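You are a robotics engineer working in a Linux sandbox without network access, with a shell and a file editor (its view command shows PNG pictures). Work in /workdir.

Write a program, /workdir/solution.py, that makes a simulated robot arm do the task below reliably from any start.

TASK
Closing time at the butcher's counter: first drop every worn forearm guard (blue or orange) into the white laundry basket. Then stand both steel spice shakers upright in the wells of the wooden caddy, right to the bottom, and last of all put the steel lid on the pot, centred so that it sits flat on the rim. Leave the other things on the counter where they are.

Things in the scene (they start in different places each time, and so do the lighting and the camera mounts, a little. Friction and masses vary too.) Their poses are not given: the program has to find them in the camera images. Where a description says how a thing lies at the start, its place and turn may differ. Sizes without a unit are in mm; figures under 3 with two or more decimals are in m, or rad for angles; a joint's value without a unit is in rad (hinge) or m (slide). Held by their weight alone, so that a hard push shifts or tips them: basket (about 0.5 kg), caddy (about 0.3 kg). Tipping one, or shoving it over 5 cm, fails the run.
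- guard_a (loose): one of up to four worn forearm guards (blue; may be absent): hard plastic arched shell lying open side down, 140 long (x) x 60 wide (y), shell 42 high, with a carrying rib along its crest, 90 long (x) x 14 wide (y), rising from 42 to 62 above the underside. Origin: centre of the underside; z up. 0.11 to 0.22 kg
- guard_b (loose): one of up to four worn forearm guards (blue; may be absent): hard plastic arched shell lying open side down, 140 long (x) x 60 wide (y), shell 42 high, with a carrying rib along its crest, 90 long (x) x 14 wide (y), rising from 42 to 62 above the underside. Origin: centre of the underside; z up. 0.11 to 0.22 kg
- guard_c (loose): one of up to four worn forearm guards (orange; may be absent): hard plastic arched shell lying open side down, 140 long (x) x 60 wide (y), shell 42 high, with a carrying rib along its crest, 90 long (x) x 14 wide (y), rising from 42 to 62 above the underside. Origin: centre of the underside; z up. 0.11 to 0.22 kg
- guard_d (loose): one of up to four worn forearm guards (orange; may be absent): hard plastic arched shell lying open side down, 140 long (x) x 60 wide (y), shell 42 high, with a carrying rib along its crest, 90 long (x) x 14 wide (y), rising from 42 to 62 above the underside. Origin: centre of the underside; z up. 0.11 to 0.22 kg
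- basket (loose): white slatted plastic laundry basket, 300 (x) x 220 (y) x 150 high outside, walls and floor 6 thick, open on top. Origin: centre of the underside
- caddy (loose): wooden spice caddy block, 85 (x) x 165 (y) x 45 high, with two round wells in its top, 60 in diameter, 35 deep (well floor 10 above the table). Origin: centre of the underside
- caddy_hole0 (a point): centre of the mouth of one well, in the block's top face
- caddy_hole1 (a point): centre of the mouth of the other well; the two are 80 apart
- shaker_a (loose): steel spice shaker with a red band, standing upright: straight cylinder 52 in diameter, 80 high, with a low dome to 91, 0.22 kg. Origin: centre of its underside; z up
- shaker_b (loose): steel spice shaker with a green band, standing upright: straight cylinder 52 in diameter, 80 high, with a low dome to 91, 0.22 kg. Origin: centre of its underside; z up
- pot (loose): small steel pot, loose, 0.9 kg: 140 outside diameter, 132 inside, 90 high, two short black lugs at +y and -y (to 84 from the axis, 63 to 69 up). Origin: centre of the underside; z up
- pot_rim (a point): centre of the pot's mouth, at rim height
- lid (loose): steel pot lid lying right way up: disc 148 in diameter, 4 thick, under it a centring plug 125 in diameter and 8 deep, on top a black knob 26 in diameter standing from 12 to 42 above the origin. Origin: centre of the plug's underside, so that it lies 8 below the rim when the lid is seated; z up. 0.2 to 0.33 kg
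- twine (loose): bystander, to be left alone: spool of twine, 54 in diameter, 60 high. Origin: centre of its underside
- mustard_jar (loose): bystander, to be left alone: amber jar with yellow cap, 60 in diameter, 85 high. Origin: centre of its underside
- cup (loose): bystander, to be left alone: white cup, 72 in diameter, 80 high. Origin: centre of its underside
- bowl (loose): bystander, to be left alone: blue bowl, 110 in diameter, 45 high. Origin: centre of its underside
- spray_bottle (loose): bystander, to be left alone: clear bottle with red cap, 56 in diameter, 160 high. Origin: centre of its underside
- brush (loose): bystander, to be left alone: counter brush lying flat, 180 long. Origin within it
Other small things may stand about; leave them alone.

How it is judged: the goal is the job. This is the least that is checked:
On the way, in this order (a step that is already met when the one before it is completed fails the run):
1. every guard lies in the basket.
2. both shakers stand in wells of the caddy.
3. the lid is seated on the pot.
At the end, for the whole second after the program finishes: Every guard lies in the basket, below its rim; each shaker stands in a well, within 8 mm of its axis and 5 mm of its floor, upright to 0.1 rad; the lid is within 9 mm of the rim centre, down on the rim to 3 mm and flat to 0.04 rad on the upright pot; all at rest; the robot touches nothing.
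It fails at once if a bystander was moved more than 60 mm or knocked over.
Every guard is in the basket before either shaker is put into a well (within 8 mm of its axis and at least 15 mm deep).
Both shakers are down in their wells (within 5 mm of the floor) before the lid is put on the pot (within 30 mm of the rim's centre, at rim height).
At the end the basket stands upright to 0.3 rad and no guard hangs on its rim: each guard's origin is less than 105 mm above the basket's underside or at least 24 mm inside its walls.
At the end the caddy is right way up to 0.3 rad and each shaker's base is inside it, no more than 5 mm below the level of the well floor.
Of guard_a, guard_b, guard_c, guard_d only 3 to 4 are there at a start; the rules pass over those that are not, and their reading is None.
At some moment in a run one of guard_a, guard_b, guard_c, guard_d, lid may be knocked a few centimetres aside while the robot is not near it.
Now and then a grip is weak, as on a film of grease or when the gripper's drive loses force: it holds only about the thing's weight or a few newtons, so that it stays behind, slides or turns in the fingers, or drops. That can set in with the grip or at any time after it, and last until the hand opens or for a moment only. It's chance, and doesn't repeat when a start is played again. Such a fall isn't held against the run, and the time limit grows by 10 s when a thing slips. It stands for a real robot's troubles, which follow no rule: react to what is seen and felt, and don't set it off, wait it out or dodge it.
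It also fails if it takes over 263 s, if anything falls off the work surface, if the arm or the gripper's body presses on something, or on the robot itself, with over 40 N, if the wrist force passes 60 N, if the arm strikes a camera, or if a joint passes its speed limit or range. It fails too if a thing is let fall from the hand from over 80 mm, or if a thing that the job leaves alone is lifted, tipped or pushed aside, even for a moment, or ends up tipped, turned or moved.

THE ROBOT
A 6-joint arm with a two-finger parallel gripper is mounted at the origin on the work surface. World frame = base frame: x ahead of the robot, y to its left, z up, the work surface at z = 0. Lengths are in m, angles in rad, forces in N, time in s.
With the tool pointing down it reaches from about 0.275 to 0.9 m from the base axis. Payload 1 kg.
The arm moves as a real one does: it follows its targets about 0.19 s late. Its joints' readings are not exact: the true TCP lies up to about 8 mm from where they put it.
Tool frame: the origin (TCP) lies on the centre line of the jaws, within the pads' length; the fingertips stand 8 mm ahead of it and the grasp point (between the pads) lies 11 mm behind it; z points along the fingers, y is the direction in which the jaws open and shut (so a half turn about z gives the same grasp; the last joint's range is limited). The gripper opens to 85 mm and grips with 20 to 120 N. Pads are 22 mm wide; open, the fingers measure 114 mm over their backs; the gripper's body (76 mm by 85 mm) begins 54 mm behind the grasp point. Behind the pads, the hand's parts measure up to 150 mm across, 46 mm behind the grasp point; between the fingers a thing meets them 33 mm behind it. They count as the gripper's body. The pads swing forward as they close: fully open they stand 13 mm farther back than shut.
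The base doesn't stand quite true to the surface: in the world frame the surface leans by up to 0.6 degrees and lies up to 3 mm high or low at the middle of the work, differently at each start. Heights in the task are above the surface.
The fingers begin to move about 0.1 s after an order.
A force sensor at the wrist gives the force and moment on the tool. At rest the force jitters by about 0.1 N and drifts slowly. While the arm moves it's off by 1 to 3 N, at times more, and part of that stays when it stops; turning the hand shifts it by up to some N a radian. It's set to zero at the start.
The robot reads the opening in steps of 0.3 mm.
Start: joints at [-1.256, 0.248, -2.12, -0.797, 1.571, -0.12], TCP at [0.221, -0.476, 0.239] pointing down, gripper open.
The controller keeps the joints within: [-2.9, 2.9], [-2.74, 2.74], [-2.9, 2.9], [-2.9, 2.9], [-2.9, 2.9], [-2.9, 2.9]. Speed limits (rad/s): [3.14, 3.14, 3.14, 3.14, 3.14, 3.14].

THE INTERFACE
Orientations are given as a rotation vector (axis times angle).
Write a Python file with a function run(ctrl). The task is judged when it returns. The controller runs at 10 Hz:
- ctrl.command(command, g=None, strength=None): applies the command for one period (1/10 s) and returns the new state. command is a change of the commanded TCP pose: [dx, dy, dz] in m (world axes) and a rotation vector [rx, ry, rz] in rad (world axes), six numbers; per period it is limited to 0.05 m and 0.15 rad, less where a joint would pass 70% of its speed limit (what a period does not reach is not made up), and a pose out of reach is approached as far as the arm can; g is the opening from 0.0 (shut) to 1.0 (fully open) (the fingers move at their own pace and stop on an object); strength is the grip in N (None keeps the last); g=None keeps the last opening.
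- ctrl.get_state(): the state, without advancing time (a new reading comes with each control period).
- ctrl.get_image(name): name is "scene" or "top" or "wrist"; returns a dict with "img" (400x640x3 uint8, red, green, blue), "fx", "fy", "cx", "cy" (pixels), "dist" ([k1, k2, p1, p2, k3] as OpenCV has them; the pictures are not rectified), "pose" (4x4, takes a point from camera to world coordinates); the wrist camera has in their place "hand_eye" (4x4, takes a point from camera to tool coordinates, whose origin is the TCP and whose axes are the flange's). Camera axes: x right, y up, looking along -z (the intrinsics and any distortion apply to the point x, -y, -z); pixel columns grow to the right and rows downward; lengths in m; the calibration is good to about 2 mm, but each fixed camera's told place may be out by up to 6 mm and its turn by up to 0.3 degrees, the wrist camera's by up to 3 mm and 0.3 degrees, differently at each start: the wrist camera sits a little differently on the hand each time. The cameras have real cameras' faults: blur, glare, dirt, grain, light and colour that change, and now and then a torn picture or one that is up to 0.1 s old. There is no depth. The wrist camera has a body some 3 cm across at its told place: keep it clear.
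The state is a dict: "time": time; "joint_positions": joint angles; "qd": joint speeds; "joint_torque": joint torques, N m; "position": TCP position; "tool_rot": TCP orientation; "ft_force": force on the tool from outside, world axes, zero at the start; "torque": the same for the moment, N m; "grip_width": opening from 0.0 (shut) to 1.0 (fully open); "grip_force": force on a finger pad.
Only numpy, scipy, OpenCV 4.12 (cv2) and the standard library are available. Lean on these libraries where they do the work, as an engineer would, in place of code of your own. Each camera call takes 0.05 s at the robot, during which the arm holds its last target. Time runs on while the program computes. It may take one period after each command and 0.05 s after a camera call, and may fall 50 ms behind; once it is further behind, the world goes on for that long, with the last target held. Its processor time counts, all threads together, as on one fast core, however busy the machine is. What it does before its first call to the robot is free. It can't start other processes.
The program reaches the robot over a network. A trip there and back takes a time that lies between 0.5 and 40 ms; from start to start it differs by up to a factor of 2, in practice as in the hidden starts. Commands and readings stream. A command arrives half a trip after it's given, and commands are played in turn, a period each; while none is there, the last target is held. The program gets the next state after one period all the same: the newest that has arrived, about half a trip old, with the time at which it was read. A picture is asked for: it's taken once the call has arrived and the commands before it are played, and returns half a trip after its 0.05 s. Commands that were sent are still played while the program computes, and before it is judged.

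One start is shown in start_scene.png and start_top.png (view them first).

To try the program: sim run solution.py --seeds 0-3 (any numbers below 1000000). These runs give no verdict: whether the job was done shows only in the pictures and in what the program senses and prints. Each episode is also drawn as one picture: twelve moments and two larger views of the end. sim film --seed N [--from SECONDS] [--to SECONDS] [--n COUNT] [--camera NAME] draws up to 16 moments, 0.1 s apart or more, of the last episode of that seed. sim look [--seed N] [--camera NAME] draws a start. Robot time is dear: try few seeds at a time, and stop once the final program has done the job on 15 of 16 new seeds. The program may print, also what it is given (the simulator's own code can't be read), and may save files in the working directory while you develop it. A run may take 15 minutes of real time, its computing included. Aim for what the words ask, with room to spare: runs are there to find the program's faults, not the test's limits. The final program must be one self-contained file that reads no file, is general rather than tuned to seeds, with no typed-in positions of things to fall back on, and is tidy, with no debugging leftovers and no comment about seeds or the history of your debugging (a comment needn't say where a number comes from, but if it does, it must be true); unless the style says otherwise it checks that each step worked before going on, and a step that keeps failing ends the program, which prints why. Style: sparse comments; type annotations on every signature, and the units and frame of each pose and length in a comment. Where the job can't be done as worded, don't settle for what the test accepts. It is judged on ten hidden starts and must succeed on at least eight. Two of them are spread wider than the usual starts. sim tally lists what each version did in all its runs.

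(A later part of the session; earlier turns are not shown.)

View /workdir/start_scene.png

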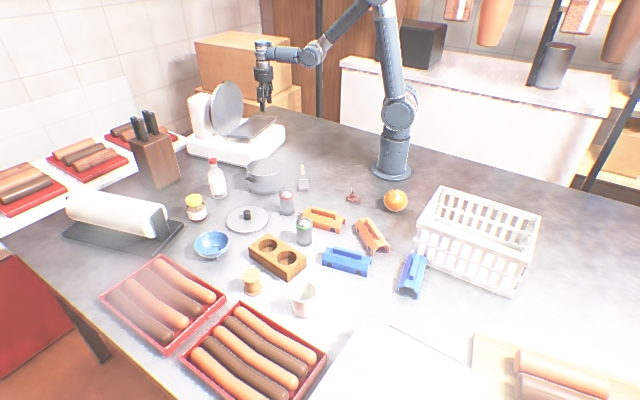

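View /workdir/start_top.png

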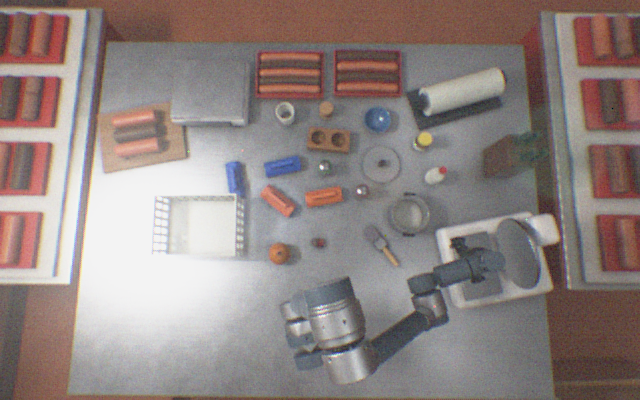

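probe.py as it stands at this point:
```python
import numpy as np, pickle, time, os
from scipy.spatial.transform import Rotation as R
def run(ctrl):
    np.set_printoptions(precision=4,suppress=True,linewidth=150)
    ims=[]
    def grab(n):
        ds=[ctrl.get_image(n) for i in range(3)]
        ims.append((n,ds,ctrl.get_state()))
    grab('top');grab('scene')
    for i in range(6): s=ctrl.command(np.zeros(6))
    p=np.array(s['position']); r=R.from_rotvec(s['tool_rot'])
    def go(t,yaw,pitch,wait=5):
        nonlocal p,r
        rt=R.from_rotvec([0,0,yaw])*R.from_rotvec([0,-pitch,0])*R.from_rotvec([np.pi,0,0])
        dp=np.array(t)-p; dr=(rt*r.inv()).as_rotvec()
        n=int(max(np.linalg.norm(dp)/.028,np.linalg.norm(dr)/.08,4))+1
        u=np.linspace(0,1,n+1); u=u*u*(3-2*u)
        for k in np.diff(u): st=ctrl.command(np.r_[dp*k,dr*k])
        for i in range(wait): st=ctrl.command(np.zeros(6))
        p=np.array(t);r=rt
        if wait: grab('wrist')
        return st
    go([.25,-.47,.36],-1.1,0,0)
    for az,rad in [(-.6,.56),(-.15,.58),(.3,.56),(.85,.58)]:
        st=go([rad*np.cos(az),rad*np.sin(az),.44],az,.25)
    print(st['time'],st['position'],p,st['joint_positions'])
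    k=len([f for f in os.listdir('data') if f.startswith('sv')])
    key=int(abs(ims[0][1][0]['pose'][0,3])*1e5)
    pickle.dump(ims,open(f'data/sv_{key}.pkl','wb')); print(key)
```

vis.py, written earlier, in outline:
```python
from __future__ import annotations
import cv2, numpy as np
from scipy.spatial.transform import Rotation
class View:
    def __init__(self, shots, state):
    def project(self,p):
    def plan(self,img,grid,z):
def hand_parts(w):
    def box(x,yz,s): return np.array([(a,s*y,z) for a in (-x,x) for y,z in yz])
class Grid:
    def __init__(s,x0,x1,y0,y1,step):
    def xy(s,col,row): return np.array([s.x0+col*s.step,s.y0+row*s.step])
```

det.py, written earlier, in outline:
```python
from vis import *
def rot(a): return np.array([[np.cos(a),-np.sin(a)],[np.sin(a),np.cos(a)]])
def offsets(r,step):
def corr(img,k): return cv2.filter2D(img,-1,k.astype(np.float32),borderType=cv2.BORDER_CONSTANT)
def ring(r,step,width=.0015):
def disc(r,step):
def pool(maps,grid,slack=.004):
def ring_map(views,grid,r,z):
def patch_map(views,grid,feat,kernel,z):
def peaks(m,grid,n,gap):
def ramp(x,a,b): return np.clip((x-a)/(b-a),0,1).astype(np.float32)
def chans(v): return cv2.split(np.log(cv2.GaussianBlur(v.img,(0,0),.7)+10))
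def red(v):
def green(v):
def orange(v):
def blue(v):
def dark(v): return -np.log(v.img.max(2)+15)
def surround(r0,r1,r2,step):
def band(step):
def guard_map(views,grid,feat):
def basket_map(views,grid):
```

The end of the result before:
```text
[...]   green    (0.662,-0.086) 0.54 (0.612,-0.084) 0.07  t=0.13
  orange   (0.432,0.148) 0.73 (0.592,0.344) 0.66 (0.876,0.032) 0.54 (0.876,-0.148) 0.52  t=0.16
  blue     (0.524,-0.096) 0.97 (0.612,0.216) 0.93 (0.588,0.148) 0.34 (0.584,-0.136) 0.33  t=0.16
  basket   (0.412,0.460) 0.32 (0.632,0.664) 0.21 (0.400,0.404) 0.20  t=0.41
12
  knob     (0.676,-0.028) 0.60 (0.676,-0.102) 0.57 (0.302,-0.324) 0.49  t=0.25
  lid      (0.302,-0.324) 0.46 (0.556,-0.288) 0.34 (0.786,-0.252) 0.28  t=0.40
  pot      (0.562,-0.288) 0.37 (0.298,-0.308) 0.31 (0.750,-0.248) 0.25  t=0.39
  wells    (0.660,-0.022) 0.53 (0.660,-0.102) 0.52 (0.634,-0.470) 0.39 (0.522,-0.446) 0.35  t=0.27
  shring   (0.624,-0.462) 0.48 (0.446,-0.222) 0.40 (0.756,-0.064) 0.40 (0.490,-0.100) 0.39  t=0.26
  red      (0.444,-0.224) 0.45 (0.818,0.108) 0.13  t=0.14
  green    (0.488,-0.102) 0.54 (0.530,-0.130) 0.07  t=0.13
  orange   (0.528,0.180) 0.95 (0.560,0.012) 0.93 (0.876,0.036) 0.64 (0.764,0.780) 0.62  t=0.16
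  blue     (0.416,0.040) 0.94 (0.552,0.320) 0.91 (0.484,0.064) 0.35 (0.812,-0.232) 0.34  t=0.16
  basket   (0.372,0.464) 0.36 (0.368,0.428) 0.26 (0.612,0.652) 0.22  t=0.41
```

```bash
cd /workdir; (cat vis.py; sed -n '2,/^if __name__/p' det.py | head -n -1; cat <<'E'
import pickle
R=Rotation
def run(ctrl):
    np.set_printoptions(precision=4,suppress=True,linewidth=150)
    ims=[]; 
    def grab(n,tag=None):
        ds=[ctrl.get_image(n) for i in range(3)]
        ims.append((n,ds,ctrl.get_state(),tag)); return View(ds,ctrl.get_state())
    top=grab('top');sc=grab('scene')
    s=ctrl.get_state()
    p=np.array(s['position']); r=R.from_rotvec(s['tool_rot'])
    def hold(n,g=None,f=None):
        for i in range(n): st=ctrl.command(np.zeros(6),g,f)
        return st
    def go(t,yaw,pitch=0,wait=6,v=.028):
        nonlocal p,r
        rt=R.from_rotvec([0,0,yaw])*R.from_rotvec([0,-pitch,0])*R.from_rotvec([np.pi,0,0])
        dp=np.array(t)-p; dr=(rt*r.inv()).as_rotvec()
        n=int(max(np.linalg.norm(dp)/v,np.linalg.norm(dr)/.09,4))+1
        u=np.linspace(0,1,n+1); u=u*u*(3-2*u)
        for k in np.diff(u): st=ctrl.command(np.r_[dp*k,dr*k])
        if wait: st=hold(wait)
        p=np.array(t);r=rt
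        return st
    go([.25,-.47,.36],-1.1,0,0); W=[]
    for az,rad in [(-.6,.53),(-.15,.55),(.3,.53),(.85,.52)]:
        st=go([rad*np.cos(az),rad*np.sin(az),.48],az,.25); W.append(grab('wrist'))
    st=hold(5);p=np.array(st['position']); r=R.from_rotvec(st['tool_rot'])
    G=Grid(.15,.9,-.6,.5,.002); G4=Grid(.1,.84,-.6,.6,.004); A=[top]+W
    lid=peaks(ring_map(A,G,.074,.012),G,1,.1)[0][0]
    pot=[q for q,s in peaks(ring_map(A,G,.069,.09),G,3,.1) if np.linalg.norm(q-lid)>.1][0]
    cad=np.mean([q for q,s in peaks(ring_map(A,G,.03,.045),G,2,.05)],0)
    sh=[peaks(patch_map(W,G,f,band(G.step),.073),G,1,.05)[0][0] for f in (red,green)]
    gs=[]
    for f in (orange,blue):
        m,y,_=guard_map(A,G4,f); q=peaks(m,G4,1,.05)[0][0]; c=np.round((q-[G4.x0,G4.y0])/G4.step).astype(int); gs.append((q,(y[c[1],c[0]]+np.pi/2)%np.pi-np.pi/2))
    print(lid,pot,cad,sh,gs)
    def hover(tag,q,yaw,z,ahead=.027):
        o=rot(yaw)@[ahead,.021]
        st=go([*(q-o),z],yaw); grab('wrist',(tag,q,yaw)); print(tag,round(st['time'],1),(st['position']-p)*1e3,(R.from_rotvec(st['tool_rot'])*r.inv()).as_rotvec())
    for q,y in gs: hover('guard',q,y,.2)
    hover('guard',q,y+1.2,.2)
    for y in (1.4,0,-1.4): hover('caddy',cad,y,.19)
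    for y in (-1.4,0,1.4): hover('red',sh[0],y,.19)
    hover('green',sh[1],1.,.19)
    for y in (1.,-.3,-1.7): hover('pot',pot,y,.22)
    for y in (-1.7,-.3,1.): hover('lid',lid,y,.2)
    def touch():
        nonlocal p
        f0=hold(3)['ft_force'][2]
        for i in range(40):
            st=ctrl.command([0,0,-.0007,0,0,0]); p[2]-=.0007
            print(f"{p[2]*1e3:.1f} {st['position'][2]*1e3:.2f} {st['ft_force'][2]-f0:.1f} |",end=' ')
            if st['ft_force'][2]-f0>10: break
        for i in range(5): st=hold(1); print(f"{p[2]*1e3:.1f} {st['position'][2]*1e3:.2f} {st['ft_force'][2]-f0:.1f} |",end=' ')
        print()
    def pick(tag,q,yaw,z,g):
        go([*q,.2],yaw,wait=0); hold(1,g); st=go([*q,z],yaw,v=.012); print(st['ft_force'])
        for i in range(10): st=hold(1,0.,50); print(round(st['grip_width']*85,1),round(st['grip_force'],1),st['ft_force'].round(1),end='|')
        print(); grab('wrist',(tag,q,yaw)); st=go([*q,z+.03],yaw); print(st['ft_force'],st['torque'],st['grip_force']); grab('wrist',(tag,q,yaw))
        go([*q,z+.005],yaw); touch(); hold(5,g); go([*q,.2],yaw,wait=0)
    pick('hlid',lid,0,.022,.6)
    pick('hred',sh[0],0,.06,.9)
    pick('hguard',gs[1][0],gs[1][1],.058,.5)
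    key=int(abs(ims[0][1][0]['pose'][0,3])*1e5)
    pickle.dump(ims,open(f'data/c_{key}.pkl','wb')); print(key)
E
) > probe.py; sim run probe.py --seeds 10-11
```

```text
seed 10: stopped at 58.47 s: the force at the wrist passed 60 N (58.47 s, 0.69 s of it while the program computed)
  peaks (forces smoothed over 0.04 s; joint_speed as a share of its limit): {'wrist_N': 60.18, 'joint_speed': 0.53}
  printed:
    [ 0.568 -0.4  ] [ 0.51  -0.242] [ 0.672 -0.023] [array([0.538, 0.014]), array([ 0.57 , -0.124])] [(array([0.552, 0.352]), np.float64(-0.13089969389957545)), (array([0.42 , 0.148]), np.float64(0.9162978572970228))]
    guard 10.9 [-0.0937  0.1509  0.2668] [-0.0001 -0.0005  0.0005]
    guard 12.9 [0.3446 0.1557 0.1431] [-0.     -0.0005 -0.0001]
    guard 15.0 [ 0.0069 -0.1384  0.0909] [ 0.0002 -0.0005 -0.0005]
    caddy 16.9 [-0.1654  0.3929 -0.2377] [0.0002 0.0004 0.0007]
    caddy 19.2 [ 0.0389 -0.3652 -0.0979] [ 0.0002  0.0004 -0.0005]
    caddy 21.6 [-0.4491  0.0344  0.0059] [0.0001 0.     0.0001]
    red 22.8 [ 0.5612 -0.1305  0.0976] [ 0.0001 -0.0003 -0.0002]
    red 25.2 [0.0385 0.1741 0.0183] [ 0.0001 -0.0001  0.0001]
    red 27.6 [-0.028   0.0167  0.0963] [ 0.     -0.0005 -0.0001]
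    green 28.9 [-0.041   0.3104 -0.0056] [-0.0008  0.0004  0.001 ]
    pot 30.2 [ 0.1249  0.5239 -0.3837] [0.0003 0.0006 0.0006]
    pot 32.4 [ 0.0979 -0.0168  0.1694] [ 0.0001 -0.      0.0003]
    pot 34.8 [-0.0227 -0.1408 -0.0097] [ 0.0001  0.     -0.0001]
    lid 36.2 [0.1729 0.4298 0.2362] [-0.0003 -0.0005  0.0004]
    lid 38.6 [ 0.047   0.0758 -0.0492] [ 0.0001 -0.     -0.0001]
    lid 40.8 [-0.1171 -0.0892 -0.1593] [ 0.0002  0.0001 -0.0004]
    [ 0.4512 -1.6958  0.1756]
    51.1 0.0 [ 0.5 -1.7  0.1]|37.7 0.1 [ 0.1 -2.9  0.5]|24.1 52.0 [ 1.7 -1.8  1.6]|24.1 51.6 [ 0.2 -1.5  3.7]|24.1 51.5 [ 0.5 -1.5  2.6]|24.1 51.5 [ 0.4 -1.4  2.6]|24.1 51.5 [-0.4 -0.9  4.1]|24.1 51.6 [-0.5 -0.9  4.4]|24.1 51.7 [-0.5 -0.9  4.7]|24.1 51.7 [-0.5 -1.   4.9]|
    [ 0.4656 -1.6873 -3.1179] [0.0316 0.0493 0.0546] 50.85135519504547
    26.3 27.01 -0.0 | 25.6 26.74 -0.0 | 24.9 26.06 -0.1 | 24.2 25.36 -0.1 | 23.5 24.70 -0.3 | 22.8 24.03 -0.4 | 22.1 23.26 -0.1 | 21.4 23.00 1.0 | 20.7 22.94 3.1 | 20.0 22.95 5.3 | 19.3 22.87 8.2 | 18.6 22.85 10.5 | 18.6 22.84 11.8 | 18.6 22.80 12.4 | 18.6 22.81 12.5 | 18.6 22.82 12.5 | 18.6 22.81 12.5 | 
    [ 0.4171 -1.6173  0.1427]
    76.6 0.0 [ 0.5 -1.6  0.2]|63.8 0.0 [ 0.5 -1.6  0.1]|50.2 55.6 [ 1.9 -1.6  2.5]|50.2 54.9 [ 0.7 -1.3  2.9]|50.2 54.8 [ 1.1 -1.5  1.7]|51.3 11.1 [ 0.8 -1.8  1. ]|51.3 10.8 [ 0.8 -2.   1.1]|51.3 10.8 [ 0.8 -2.   1. ]|51.3 10.8 [ 0.8 -2.   1. ]|51.3 10.8 [ 0.8 -1.8  0.9]|
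    [ 0.5259 -1.4246 -0.1001] [0.0301 0.0253 0.0603] 0.0
    64.3 84.74 0.5 | 
seed 11: ran (73.03 s, 1.14 s of it while the program computed)
  peaks (forces smoothed over 0.04 s; joint_speed as a share of its limit): {'wrist_N': 14.78, 'joint_speed': 0.44}
  printed:
    [ 0.594 -0.294] [ 0.392 -0.218] [0.687 0.051] [array([0.508, 0.072]), array([ 0.66 , -0.086])] [(array([0.432, 0.144]), np.float64(0.1308996938995748)), (array([ 0.524, -0.096]), np.float64(-0.6544984694978737))]
    guard 11.6 [0.1973 0.2215 0.421 ] [ 0.0002 -0.001   0.0004]
    guard 13.2 [-0.1376  0.2423  0.024 ] [-0.0006 -0.      0.0007]
    guard 15.4 [-0.0304  0.0223 -0.0847] [-0.      0.0002 -0.0002]
    caddy 17.1 [-0.1787 -0.301  -0.0574] [ 0.0004  0.0002 -0.0007]
    caddy 19.5 [ 0.0444  0.0638 -0.1254] [0.0004 0.0005 0.0001]
    caddy 21.9 [-0.0039 -0.0678  0.1636] [-0.0001 -0.0005  0.0001]
    red 23.3 [ 0.3706 -0.0829 -0.0787] [-0.0001  0.0004 -0.0002]
    red 25.7 [0.0014 0.1102 0.0326] [-0.0001 -0.      0.    ]
    red 28.0 [-0.0317 -0.0145  0.1189] [-0.0001 -0.0005 -0.0001]
    green 29.6 [-0.1617  0.3479 -0.0419] [-0.      0.0002  0.0007]
    pot 31.4 [ 0.2389  0.1244 -0.066 ] [0.0002 0.0003 0.0003]
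    pot 33.7 [ 0.0197 -0.0376  0.0975] [-0.0002 -0.0001  0.0002]
    pot 36.1 [-0.0482 -0.1479  0.0107] [-0.      0.     -0.0002]
    lid 37.6 [-0.1792  0.033   0.145 ] [-0.0003 -0.0005 -0.0001]
    lid 40.0 [ 0.0813  0.1437 -0.0018] [-0.  0. -0.]
    lid 42.2 [-0.3299 -0.5342 -0.1277] [ 0.0001  0.0002 -0.0011]
    [1.1815 0.313  0.0047]
    51.1 0.0 [1.2 0.4 0.1]|37.7 0.0 [ 1.3  0.4 -0.1]|24.1 51.9 [ 1.8 -0.1  0.4]|24.1 51.3 [1.3 0.3 1.4]|24.1 51.2 [1.3 0.3 0.7]|24.1 51.2 [1.4 0.2 0.7]|24.1 51.2 [1.2 0.4 0.8]|24.1 51.2 [1.3 0.4 0.9]|24.1 51.2 [0.9 0.7 1.4]|24.1 51.3 [0.4 0.7 2.2]|
    [ 1.3138  0.6319 -3.0268] [0.0029 0.0309 0.0001] 50.841177105903625
    26.3 27.01 0.1 | 25.6 26.75 -0.1 | 24.9 26.08 0.1 | 24.2 25.36 0.0 | 23.5 24.70 0.0 | 22.8 24.04 -0.0 | 22.1 23.31 0.1 | 21.4 22.65 0.0 | 20.7 22.46 1.6 | 20.0 22.35 3.7 | 19.3 22.31 6.1 | 18.6 22.21 8.9 | 17.9 22.00 10.5 | 17.9 21.64 10.9 | 17.9 21.30 10.8 | 17.9 21.20 11.2 | 17.9 21.19 11.2 | 17.9 21.18 11.4 | 
    [1.2899 0.5684 0.1708]
    76.6 0.0 [1.3 0.5 0.2]|63.8 0.0 [1.3 0.4 0.4]|49.9 56.9 [2.4 0.8 3.2]|49.9 55.2 [1.6 0.4 3.5]|49.9 55.2 [1.6 0.5 2.5]|49.9 55.2 [1.5 0.7 3.2]|49.9 55.2 [0.9 0.5 4.1]|49.9 55.2 [1.2 0.5 4.6]|49.9 55.2 [1.2 0.4 5. ]|49.9 55.2 [1.2 0.5 5.3]|
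    [ 1.3592  0.6301 -2.1155] [-0.0079  0.0363  0.0014] 54.72996711730957
    64.3 65.17 0.0 | 63.6 64.80 -0.0 | 62.9 64.18 0.2 | 62.2 63.49 0.0 | 61.5 62.77 -0.1 | 60.8 62.08 -0.0 | 60.1 61.36 -0.0 | 59.4 60.87 1.7 | 58.7 60.84 4.9 | 58.0 60.82 8.9 | 57.3 60.78 12.1 | 57.3 60.76 14.7 | 57.3 60.75 15.7 | 57.3 60.74 16.1 | 57.3 60.76 16.2 | 57.3 60.74 16.2 | 
    [0.3752 0.1443 0.1188]
    42.5 0.0 [ 0.4 -0.   0.4]|29.2 0.0 [ 0.5 -0.   0.3]|14.5 0.1 [ 0.9 -0.2  0.8]|11.9 50.9 [ 0.4 -0.4  1.2]|11.9 51.0 [ 0.4 -0.3  1.9]|11.9 51.0 [ 0.4 -0.1  1.8]|11.9 51.0 [ 0.4 -0.3  1.7]|11.9 51.1 [0.1 0.  2.9]|11.9 51.2 [ 0.4 -0.2  3.1]|11.9 51.2 [ 0.3 -0.1  3.4]|
    [ 0.6531  0.0908 -1.8026] [-0.0015  0.0223 -0.001 ] 50.62500536441803
    62.3 63.02 0.1 | 61.6 62.67 0.2 | 60.9 62.03 -0.1 | 60.2 61.45 0.2 | 59.5 60.75 -0.0 | 58.8 60.04 -0.0 | 58.1 59.32 -0.1 | 57.4 58.59 -0.1 | 56.7 58.46 2.5 | 56.0 58.45 5.9 | 55.3 58.40 9.7 | 54.6 58.40 11.9 | 54.6 58.36 14.3 | 54.6 58.38 15.1 | 54.6 58.38 15.6 | 54.6 58.36 15.6 | 54.6 58.37 15.6 | 
    22507
seed 10 drawn, picture: /workdir/pics/film_11_10.png
seed 11 drawn, picture: /workdir/pics/film_11_11.png
2 run
```

```bash
cd /workdir; mv data/c_22507.pkl data/c11.pkl; cat > b.py <<'E'
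import pickle,cv2,numpy as np
from vis import *
ims=pickle.load(open('data/c11.pkl','rb'))[6:]
w=[View(ds,st).raw[...,::-1] for n,ds,st,t in ims]
print(len(w))
sel=[w[i] for i in (0,1,2,3,6,9,10,11,13,17,19,21)]
cv2.imwrite('m1.png',np.vstack([np.hstack(sel[i:i+3]) for i in range(0,12,3)]))
E
python3 b.py
```

View /workdir/m1.png

```text
22
```

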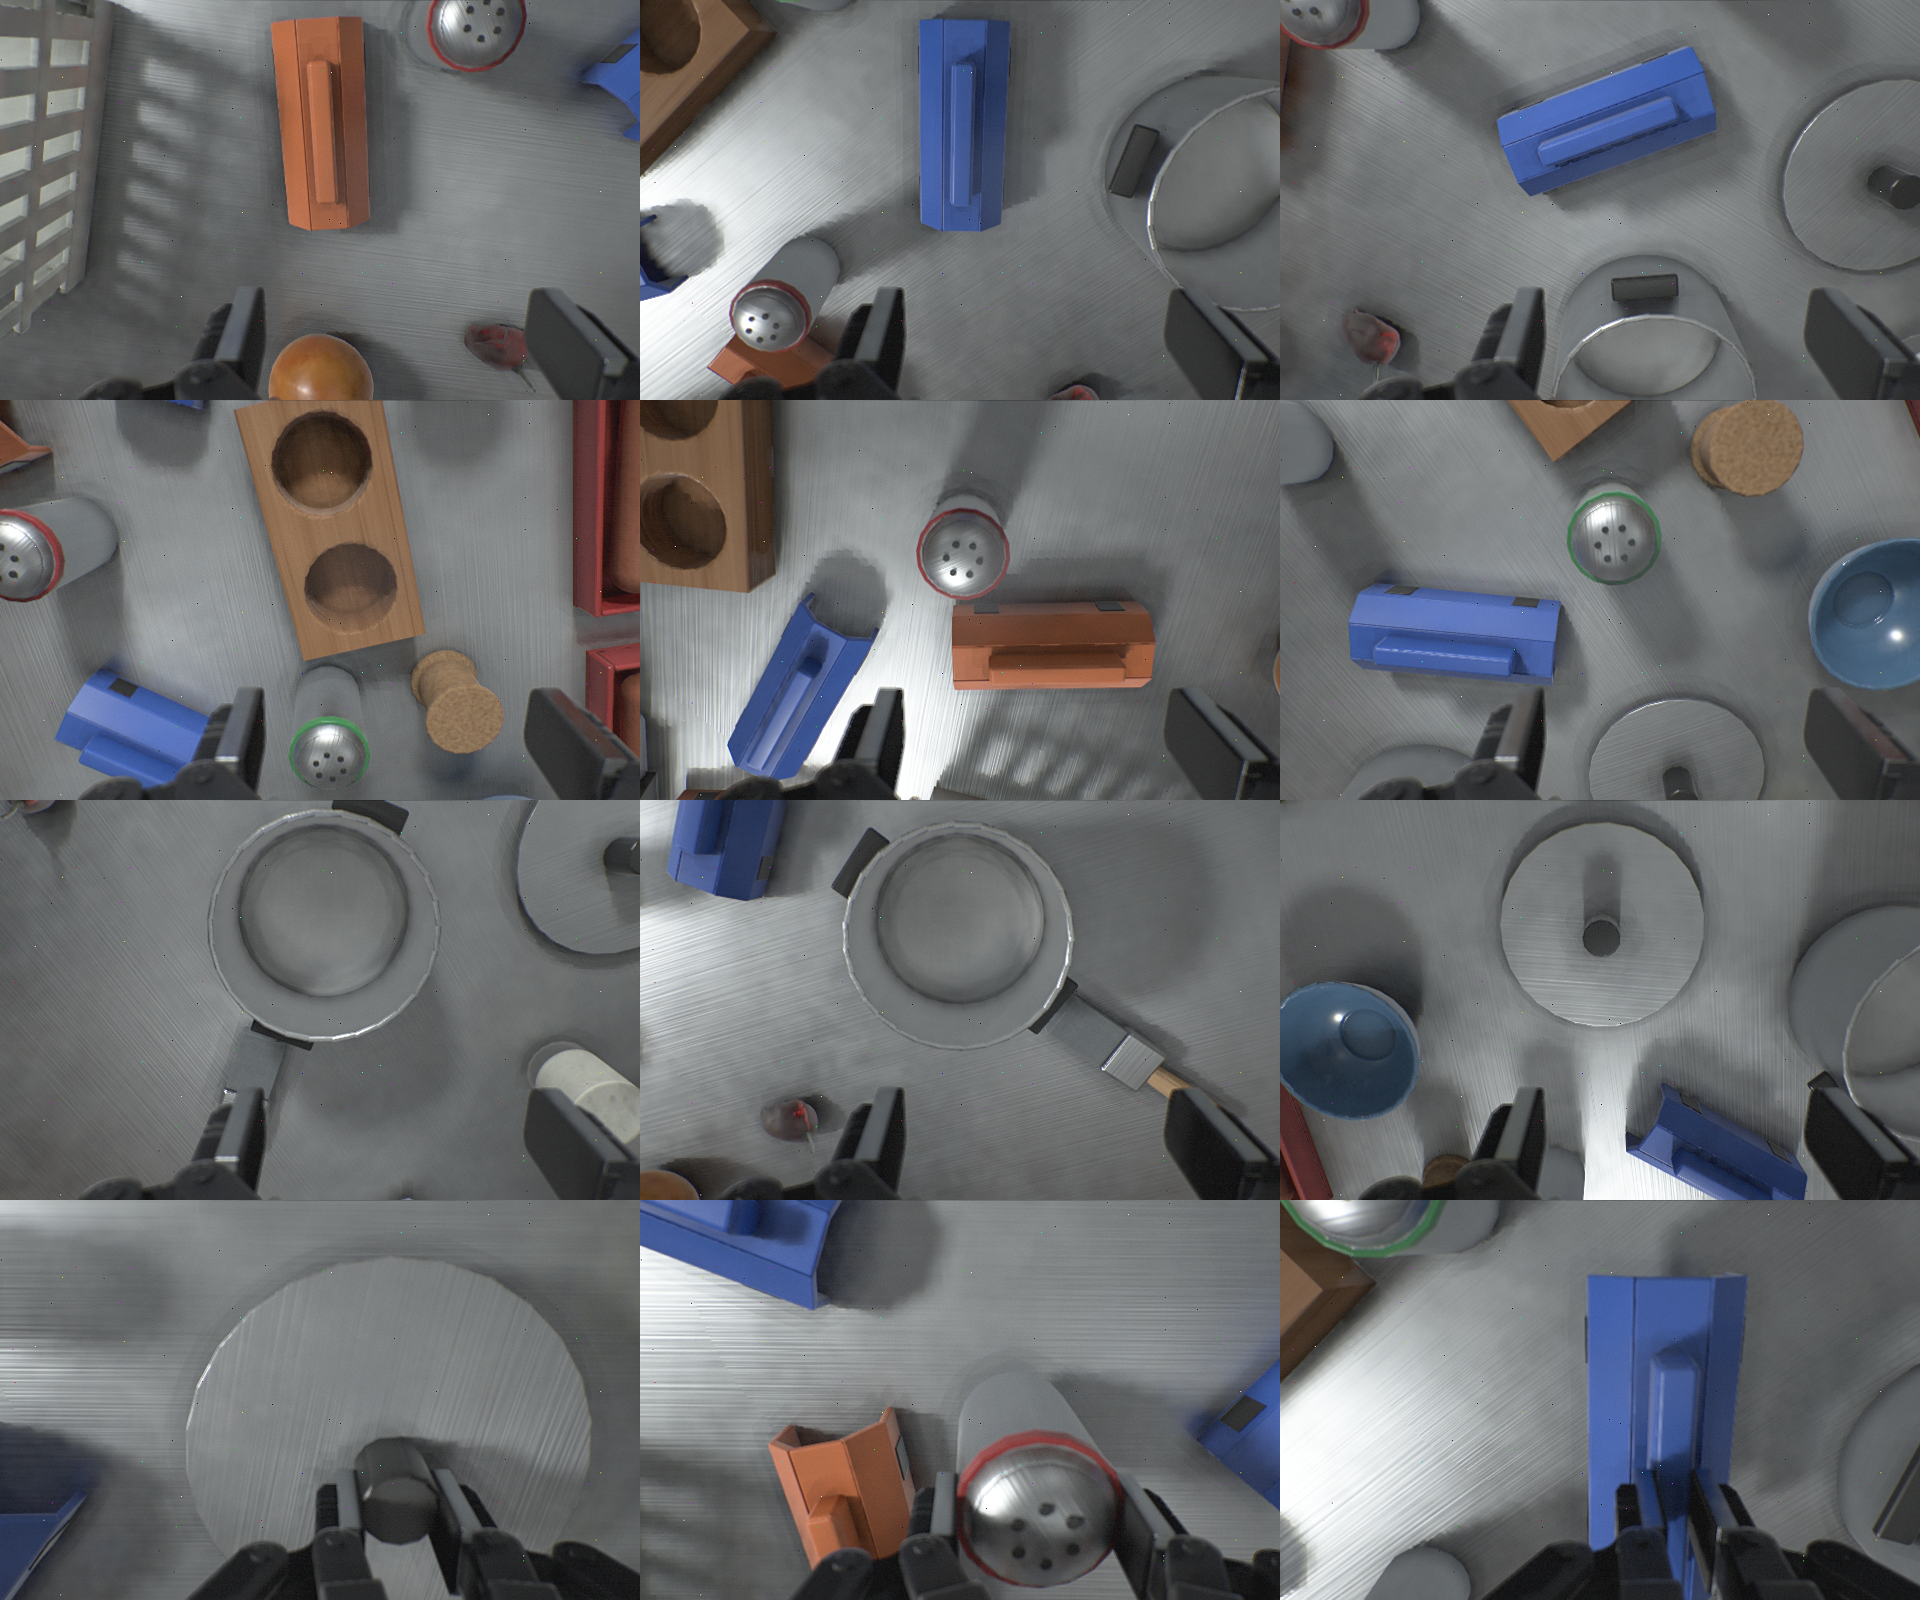

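```bash
cd /workdir; cat > c.py <<'E'
import pickle,cv2,numpy as np
from det import *
from scipy.optimize import minimize
np.set_printoptions(precision=1,suppress=True,linewidth=170)
ims=pickle.load(open('data/c11.pkl','rb'))[6:]
V=[View(ds,st) for n,ds,st,t in ims]; T=[t for *_,t in ims]
def crop(i,c,r,k):
    v=V[i]; return cv2.resize(v.raw[max(c[1]-r,0):max(c[1]-r,0)+2*r,c[0]-r:c[0]+r,::-1],(k,k),interpolation=cv2.INTER_CUBIC)
cv2.imwrite('m1.png',np.vstack([np.hstack([crop(6,(322,140),70,640),crop(3,(100,150),100,640),crop(3,(330,340),60,640)]),np.hstack([crop(19,(250,285),110,640),crop(11,(320,135),130,640),crop(4,(320,140),130,640)])]))
E
python3 c.py
```

View /workdir/m1.png

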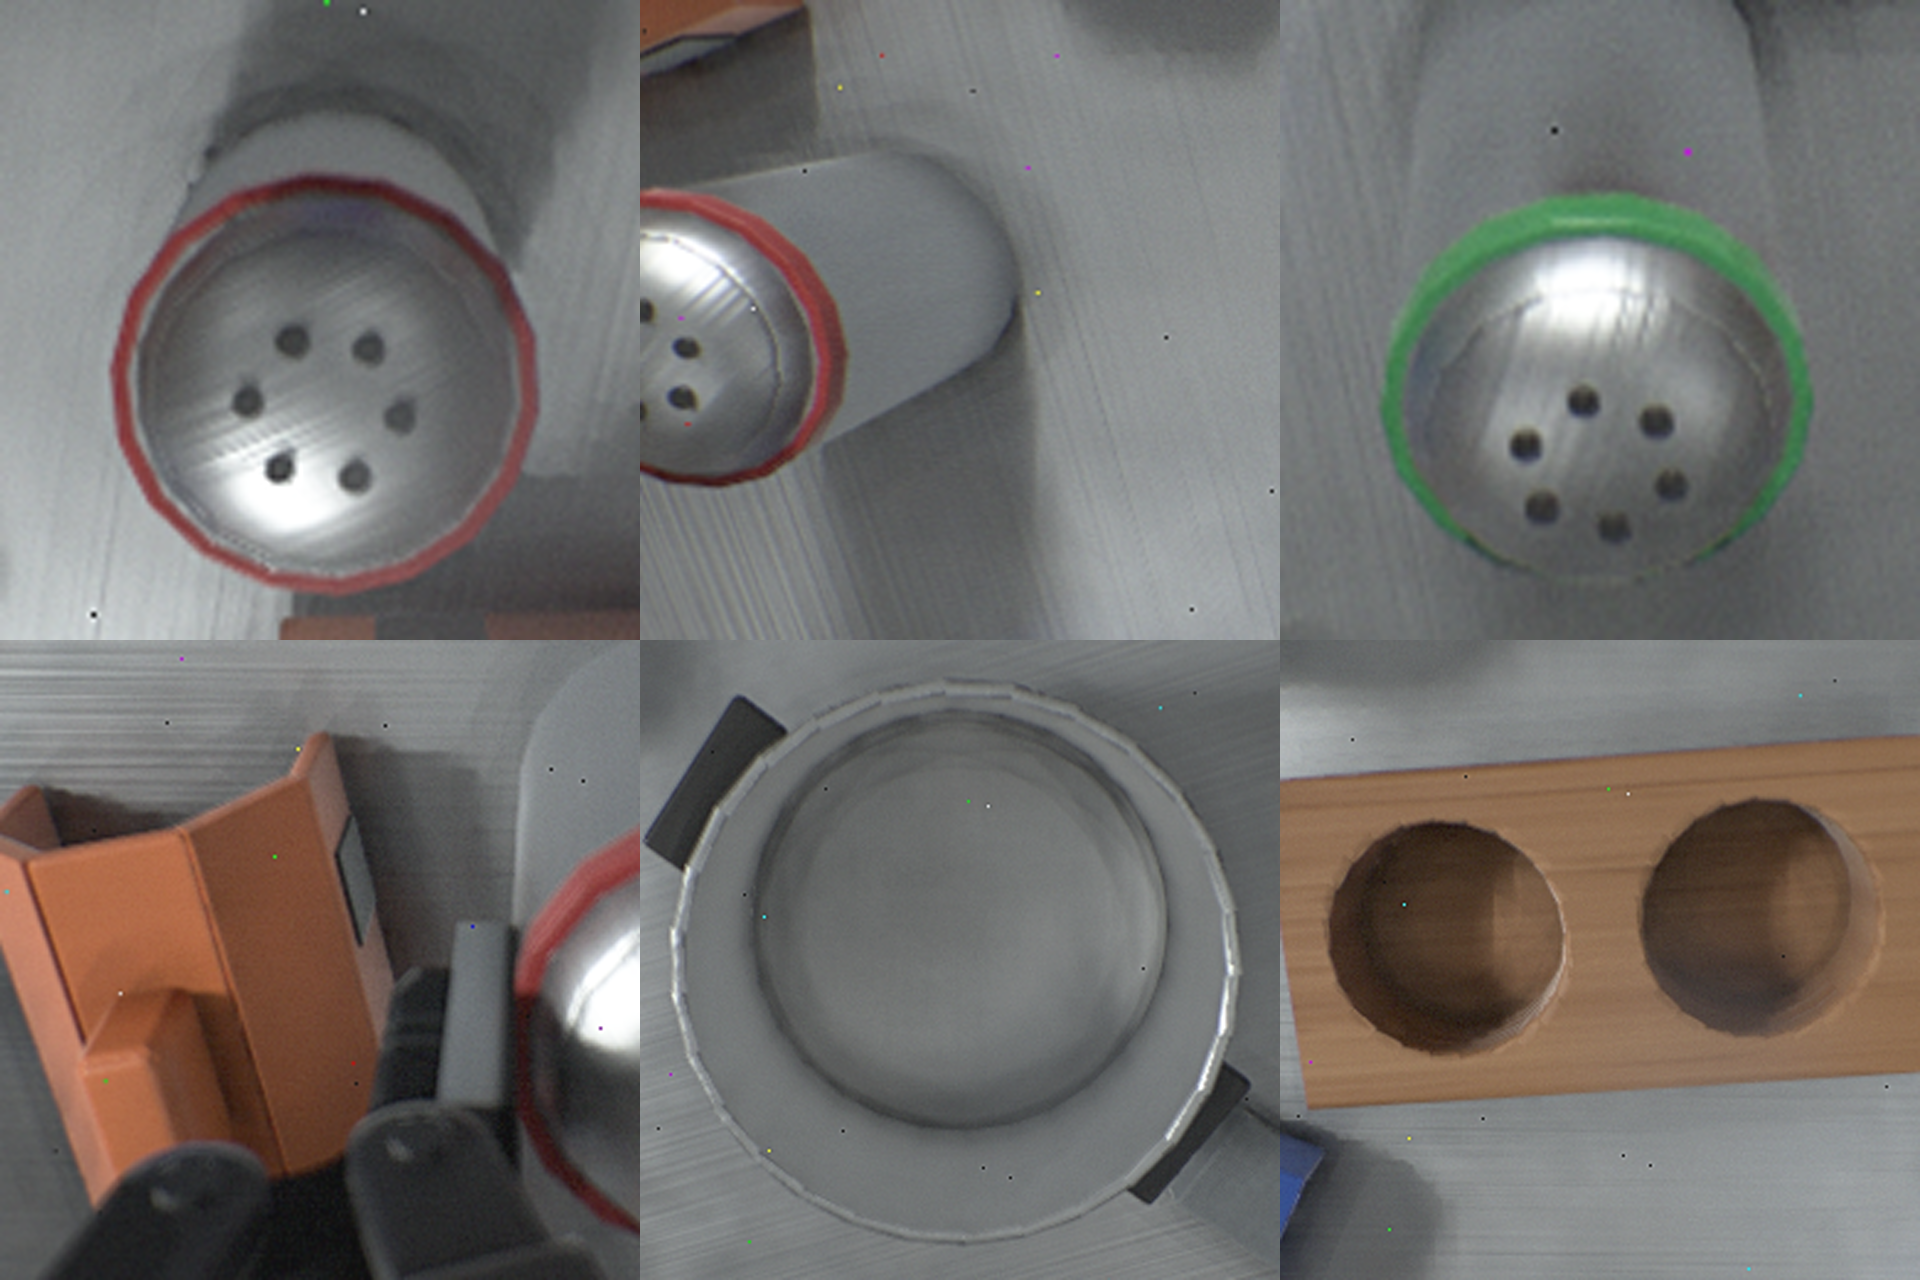

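```bash
cd /workdir; cat > fit.py <<'E'
from det import *
from scipy.optimize import minimize
def circle(r,z,cx=0,cy=0,n=72):
    a=np.arange(n)*2*np.pi/n; c,s=np.cos(a),np.sin(a)
    return np.stack([np.c_[cx+r*c,cy+r*s,np.full(n,z)],np.c_[-s,c,0*a]],1)
def path(*corners,gap=.004):
    out=[]
    for a,b in zip(np.array(corners[:-1]),np.array(corners[1:])):
        L=np.linalg.norm(b-a); n=max(2,round(L/gap)); p=a+(np.arange(n)[:,None]+.5)/n*(b-a)
        out.append(np.stack([p,np.tile((b-a)/L,(n,1))],1))
    return np.concatenate(out)
def rect(a,b,z,gap=.004): return path((a,b,z),(-a,b,z),(-a,-b,z),(a,-b,z),(a,b,z),gap=gap)
def facing(e,eye): return np.einsum('ij,ij->i',np.c_[e[:,1,1],-e[:,1,0]],eye[:2]-e[:,0,:2])>0
def m_guard(eye,g=(.012,.03,.024,.006,.044)):
    t,w,h,rw,rl=g
    parts=[path((x,-w,h),(x,-t,.042),(x,t,.042),(x,w,h),gap=.002) for x in (-.07,.07)]
    for s in (-1,1):
        z=0. if s*eye[1]>w else h
        parts.append(path((-.07,s*w,z),(.07,s*w,z)))
    return np.concatenate(parts+[rect(rl,rw,.062)])
def m_shaker(eye,g=(.0265,.024,.064,.072)):
    ro,ri,z0,z1=g
    top=circle(ro,z1); f=facing(top,eye); 
    return np.concatenate([top[~f],circle(ro,z0)[f],circle(ri,z1)[facing(circle(ri,z1),eye*[8,8,1])]])
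def m_caddy(eye,g=(.03,.0425,.0825)):
    r,a,b=g; top=rect(a,b,.045,.006)
    return np.concatenate([circle(r,.045,0,-.04),circle(r,.045,0,.04),top])
def m_lid(eye,g=(.074,.013)): return np.concatenate([circle(g[0],.012,n=120),circle(g[1],.042,n=20)])
def m_pot(eye,g=(.066,.07)): return np.concatenate([circle(g[0],.09,n=120),circle(g[1],.09,n=120)])
def place(e,poses):
    c,s=np.cos(poses[:,3]),np.sin(poses[:,3]); Rm=np.zeros((len(poses),3,3)); Rm[:,0,0]=Rm[:,1,1]=c; Rm[:,0,1]=s; Rm[:,1,0]=-s; Rm[:,2,2]=1
    p=e[:,0]@Rm+poses[:,None,:3]
    return p,p+1e-3*(e[:,1]@Rm)
def score(v,field,e,poses):
    a,b=(v.project(p).astype(np.float32) for p in place(e,poses))
    d=b-a; f=cv2.remap(field,a,None,cv2.INTER_LINEAR); dx,dy=d[...,0],d[...,1]
    return ((f[...,0]*(dy*dy-dx*dx)-f[...,1]*2*dx*dy)/(dx*dx+dy*dy)).mean(1)
def local(v,pose): 
    d=v.eye-pose[:3]; return np.r_[rot(-pose[3])@d[:2],d[2]]
def fit(v,model,guess,span,turn,img=None,dz=.012):
    img=v.img if img is None else img
    pose=np.array(guess,float); ray=(v.eye-pose[:3])/(v.eye[2]-pose[2]-.05)
    B=np.eye(4); B[2,:2]=ray[:2]
    fine=edge_field(img,1.)*v.valid[...,None]; coarse=cv2.GaussianBlur(fine,(0,0),2.)
    ax=[np.arange(-n,n+1)*st for n,st in ((round(span/.002),.002),(round(span/.002),.002),(round(dz/.006),.006),(round(turn/.04),.04))]
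    c=pose+np.stack(np.meshgrid(*ax),-1).reshape(-1,4)@B
    e=model(local(v,pose))
    pose=c[np.argmax(score(v,coarse,e[::3],c))]; e=model(local(v,pose))
    st=np.stack(np.meshgrid(*[[-1,0,1]]*3,[-1,0,1] if turn else [0]),-1).reshape(-1,4)*[.001,.001,.003,.015]@B
    for k in (1,1,1,.5,.5,.5,.25,.25,.25,.12,.12):
        c=pose+k*st; s=score(v,fine,e,c); pose=c[np.argmax(s)]
    return pose,s.max()
def draw(v,model,pose):
    im=v.raw[...,::-1].copy(); im=cv2.resize(im,None,fx=2,fy=2)
    for p in v.project(place(model(local(v,pose)),pose[None])[0][0]): cv2.circle(im,(round(p[0]*2+.5),round(p[1]*2+.5)),1,(0,255,255),-1)
    return im
def chroma(v):
    l=np.log(cv2.GaussianBlur(v.img,(0,0),.7)+15); return np.exp(2*(l-l.mean(2,keepdims=True)))*100
if __name__=='__main__':
  import pickle,time
  np.set_printoptions(precision=1,suppress=True,linewidth=170)
  ims=pickle.load(open('data/c11.pkl','rb'))[6:]
  V=[View(ds,st) for n,ds,st,t in ims]; T=[t for *_,t in ims]; out=[]
  M=dict(guard=m_guard,caddy=m_caddy,red=m_shaker,green=m_shaker,pot=m_pot,lid=m_lid)
  G=dict(guard=(.012,.03,.024,.006,.044),caddy=(.03,.0425,.0825),red=(.0265,.024,.064,.072),green=(.0265,.024,.064,.072),pot=(.066,.07),lid=(.074,.013))
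  for i,(v,(tag,q,yaw)) in enumerate(zip(V,T)):
    z=0
    if tag[0]=='h': tag=tag[1:]; z=.03*(i%2); v.valid[:320]=1
    if tag=='guard' and i==2: yaw-=1.2
    if tag=='caddy': yaw=.08
    t=time.time(); img=chroma(v) if tag in('red','green') else v.img
    p,s=fit(v,M[tag],[*q,z,yaw],.012,.12 if tag in('guard','caddy') else 0,img); t=time.time()-t
    fine=edge_field(img,1.)*v.valid[...,None]; g0=np.array(G[tag]); n=len(g0)
    r=minimize(lambda x:-score(v,fine,M[tag](local(v,p),g0+x[:n]*1e-3),(p+np.r_[x[n:]*1e-3,0,0])[None])[0],np.zeros(n+2),method='Powell',bounds=[(-3,3)]*(n+2))
    print(i,tag,p*1e3,round(s,2),f't={t:.2f}',g0*1e3+r.x[:n],round(-r.fun,2),'tool',(np.linalg.inv(v.tool)@np.r_[p[:3],1])[:3]*1e3)
    out.append(draw(v,M[tag],p)[:700,300:1100])
  cv2.imwrite('m1.png',np.vstack([np.hstack([out[i] for i in r]) for r in ((0,4,6),(11,13,19))]))
E
python3 fit.py
```

View /workdir/m1.png

```text
0 guard [431.8 143.6  -7.9 195.9] 0.65 t=0.14 [14.1 29.9 24.3  7.  44.3] 0.7 tool [ 26.5 -20.5 208.1]
1 guard [ 523.   -95.    -7.9 -671.4] 0.61 t=0.07 [14.  29.3 26.4  7.3 43.7] 0.7 tool [ 25.6 -21.3 207.9]
2 guard [ 526.2  -98.9   -8.3 -671.3] 0.6 t=0.07 [14.6 28.6 26.   5.1 43.3] 0.68 tool [ 27.4 -17.4 208.2]
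3 caddy [696.6  52.7  -7.1  67. ] 0.63 t=0.09 [30.  42.4 82.8] 0.63 tool [ 30.2 -11.7 197.1]
4 caddy [690.9  51.4  -7.5  66.8] 0.68 t=0.11 [30.  42.7 82.3] 0.68 tool [ 31.  -21.3 197.4]
5 caddy [689.1  56.5  -7.9  67. ] 0.65 t=0.12 [30.  42.5 82.2] 0.65 tool [ 21.8 -24.  198. ]
6 red [  506.5    79.    -15.4 -1400. ] 0.57 t=0.04 [25.3 24.8 61.1 75. ] 0.66 tool [ 19.7 -20.6 205.3]
7 red [507.6  72.2  -2.6   0. ] 0.69 t=0.04 [26.8 24.6 66.7 69.2] 0.7 tool [ 26.6 -21.2 192.6]
8 red [ 513.5   71.5  -14.2 1400. ] 0.59 t=0.03 [25.3 24.4 61.1 75. ] 0.64 tool [ 27.5 -15.5 204.3]
9 green [ 667.3  -87.1   -3.  1000. ] 0.69 t=0.04 [26.4 24.1 66.8 72.3] 0.7 tool [ 30.  -14.1 193. ]
10 pot [ 393.8 -215.9   -9.8 1000. ] 0.51 t=0.03 [66.4 69.8] 0.55 tool [ 29.6 -20.6 229.7]
11 pot [ 388.6 -214.4  -10.1 -300. ] 0.49 t=0.03 [66.6 69.2] 0.53 tool [ 22.6 -23.5 230.2]
12 pot [  389.2  -209.1    -8.2 -1700. ] 0.48 t=0.03 [66.2 69.6] 0.5 tool [ 18.5 -17.  228.3]
13 lid [  594.5  -287.9   -10.5 -1700. ] 0.71 t=0.02 [74.  12.5] 0.72 tool [ 20.9 -20.7 210.6]
14 lid [ 594.4 -294.   -10.5 -300. ] 0.74 t=0.02 [74.  12.5] 0.75 tool [ 27.4 -21.1 210.5]
15 lid [ 600.4 -295.6  -10.1 1000. ] 0.73 t=0.02 [74.  12.6] 0.74 tool [ 29.3 -14.8 210. ]
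16 lid [ 597.1 -296.8   -7.9    0. ] 0.39 t=0.02 [74.  11.5] 0.41 tool [ 2.6  2.9 30.2]
17 lid [ 596.6 -296.7   21.     0. ] 0.36 t=0.02 [74.2 11.5] 0.37 tool [ 2.6  2.8 30.9]
18 red [508.5  68.7  -3.    0. ] 0.42 t=0.02 [26.4 24.3 67.  72.1] 0.52 tool [-0.7  3.4 63.8]
19 red [507.4  68.6  25.9   0. ] 0.42 t=0.02 [26.4 24.4 66.9 72.1] 0.52 tool [-0.4  3.4 64. ]
20 guard [ 522.4  -98.7   -7.9 -663.8] 0.35 t=0.07 [11.3 29.9 22.9  4.8 43.3] 0.37 tool [-0.2  3.3 66.3]
21 guard [ 521.7  -98.5   21.  -663.8] 0.36 t=0.07 [12.1 30.  23.3  4.8 43.4] 0.38 tool [-0.1  3.3 66.8]
```

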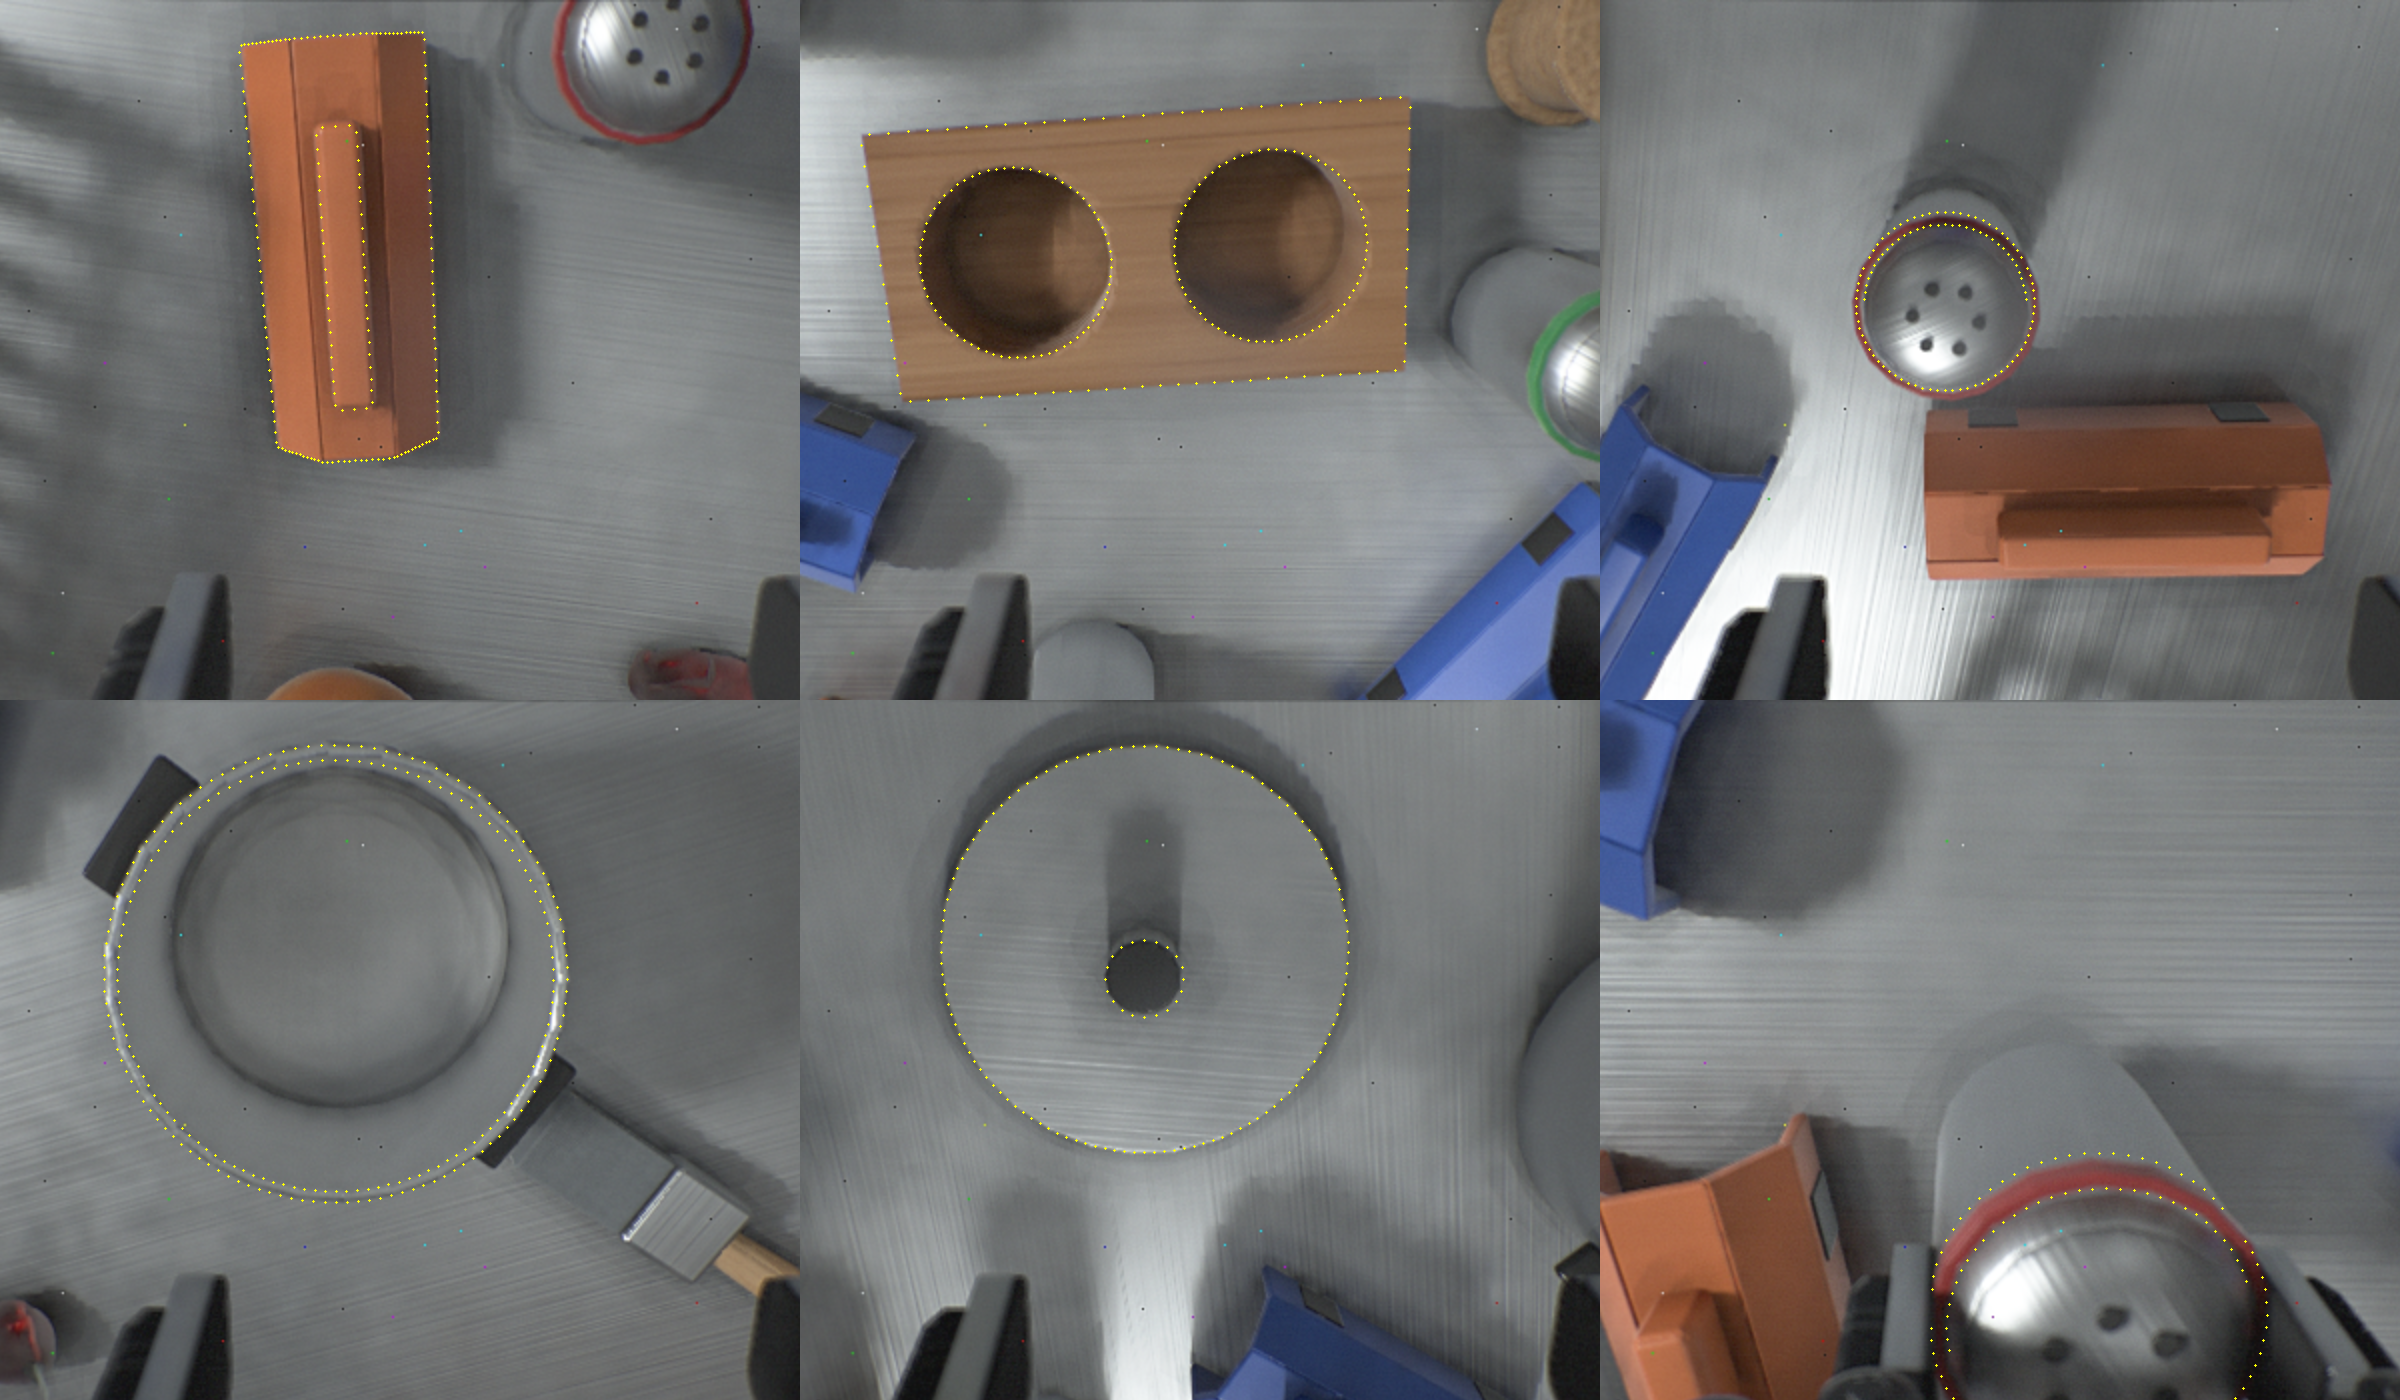

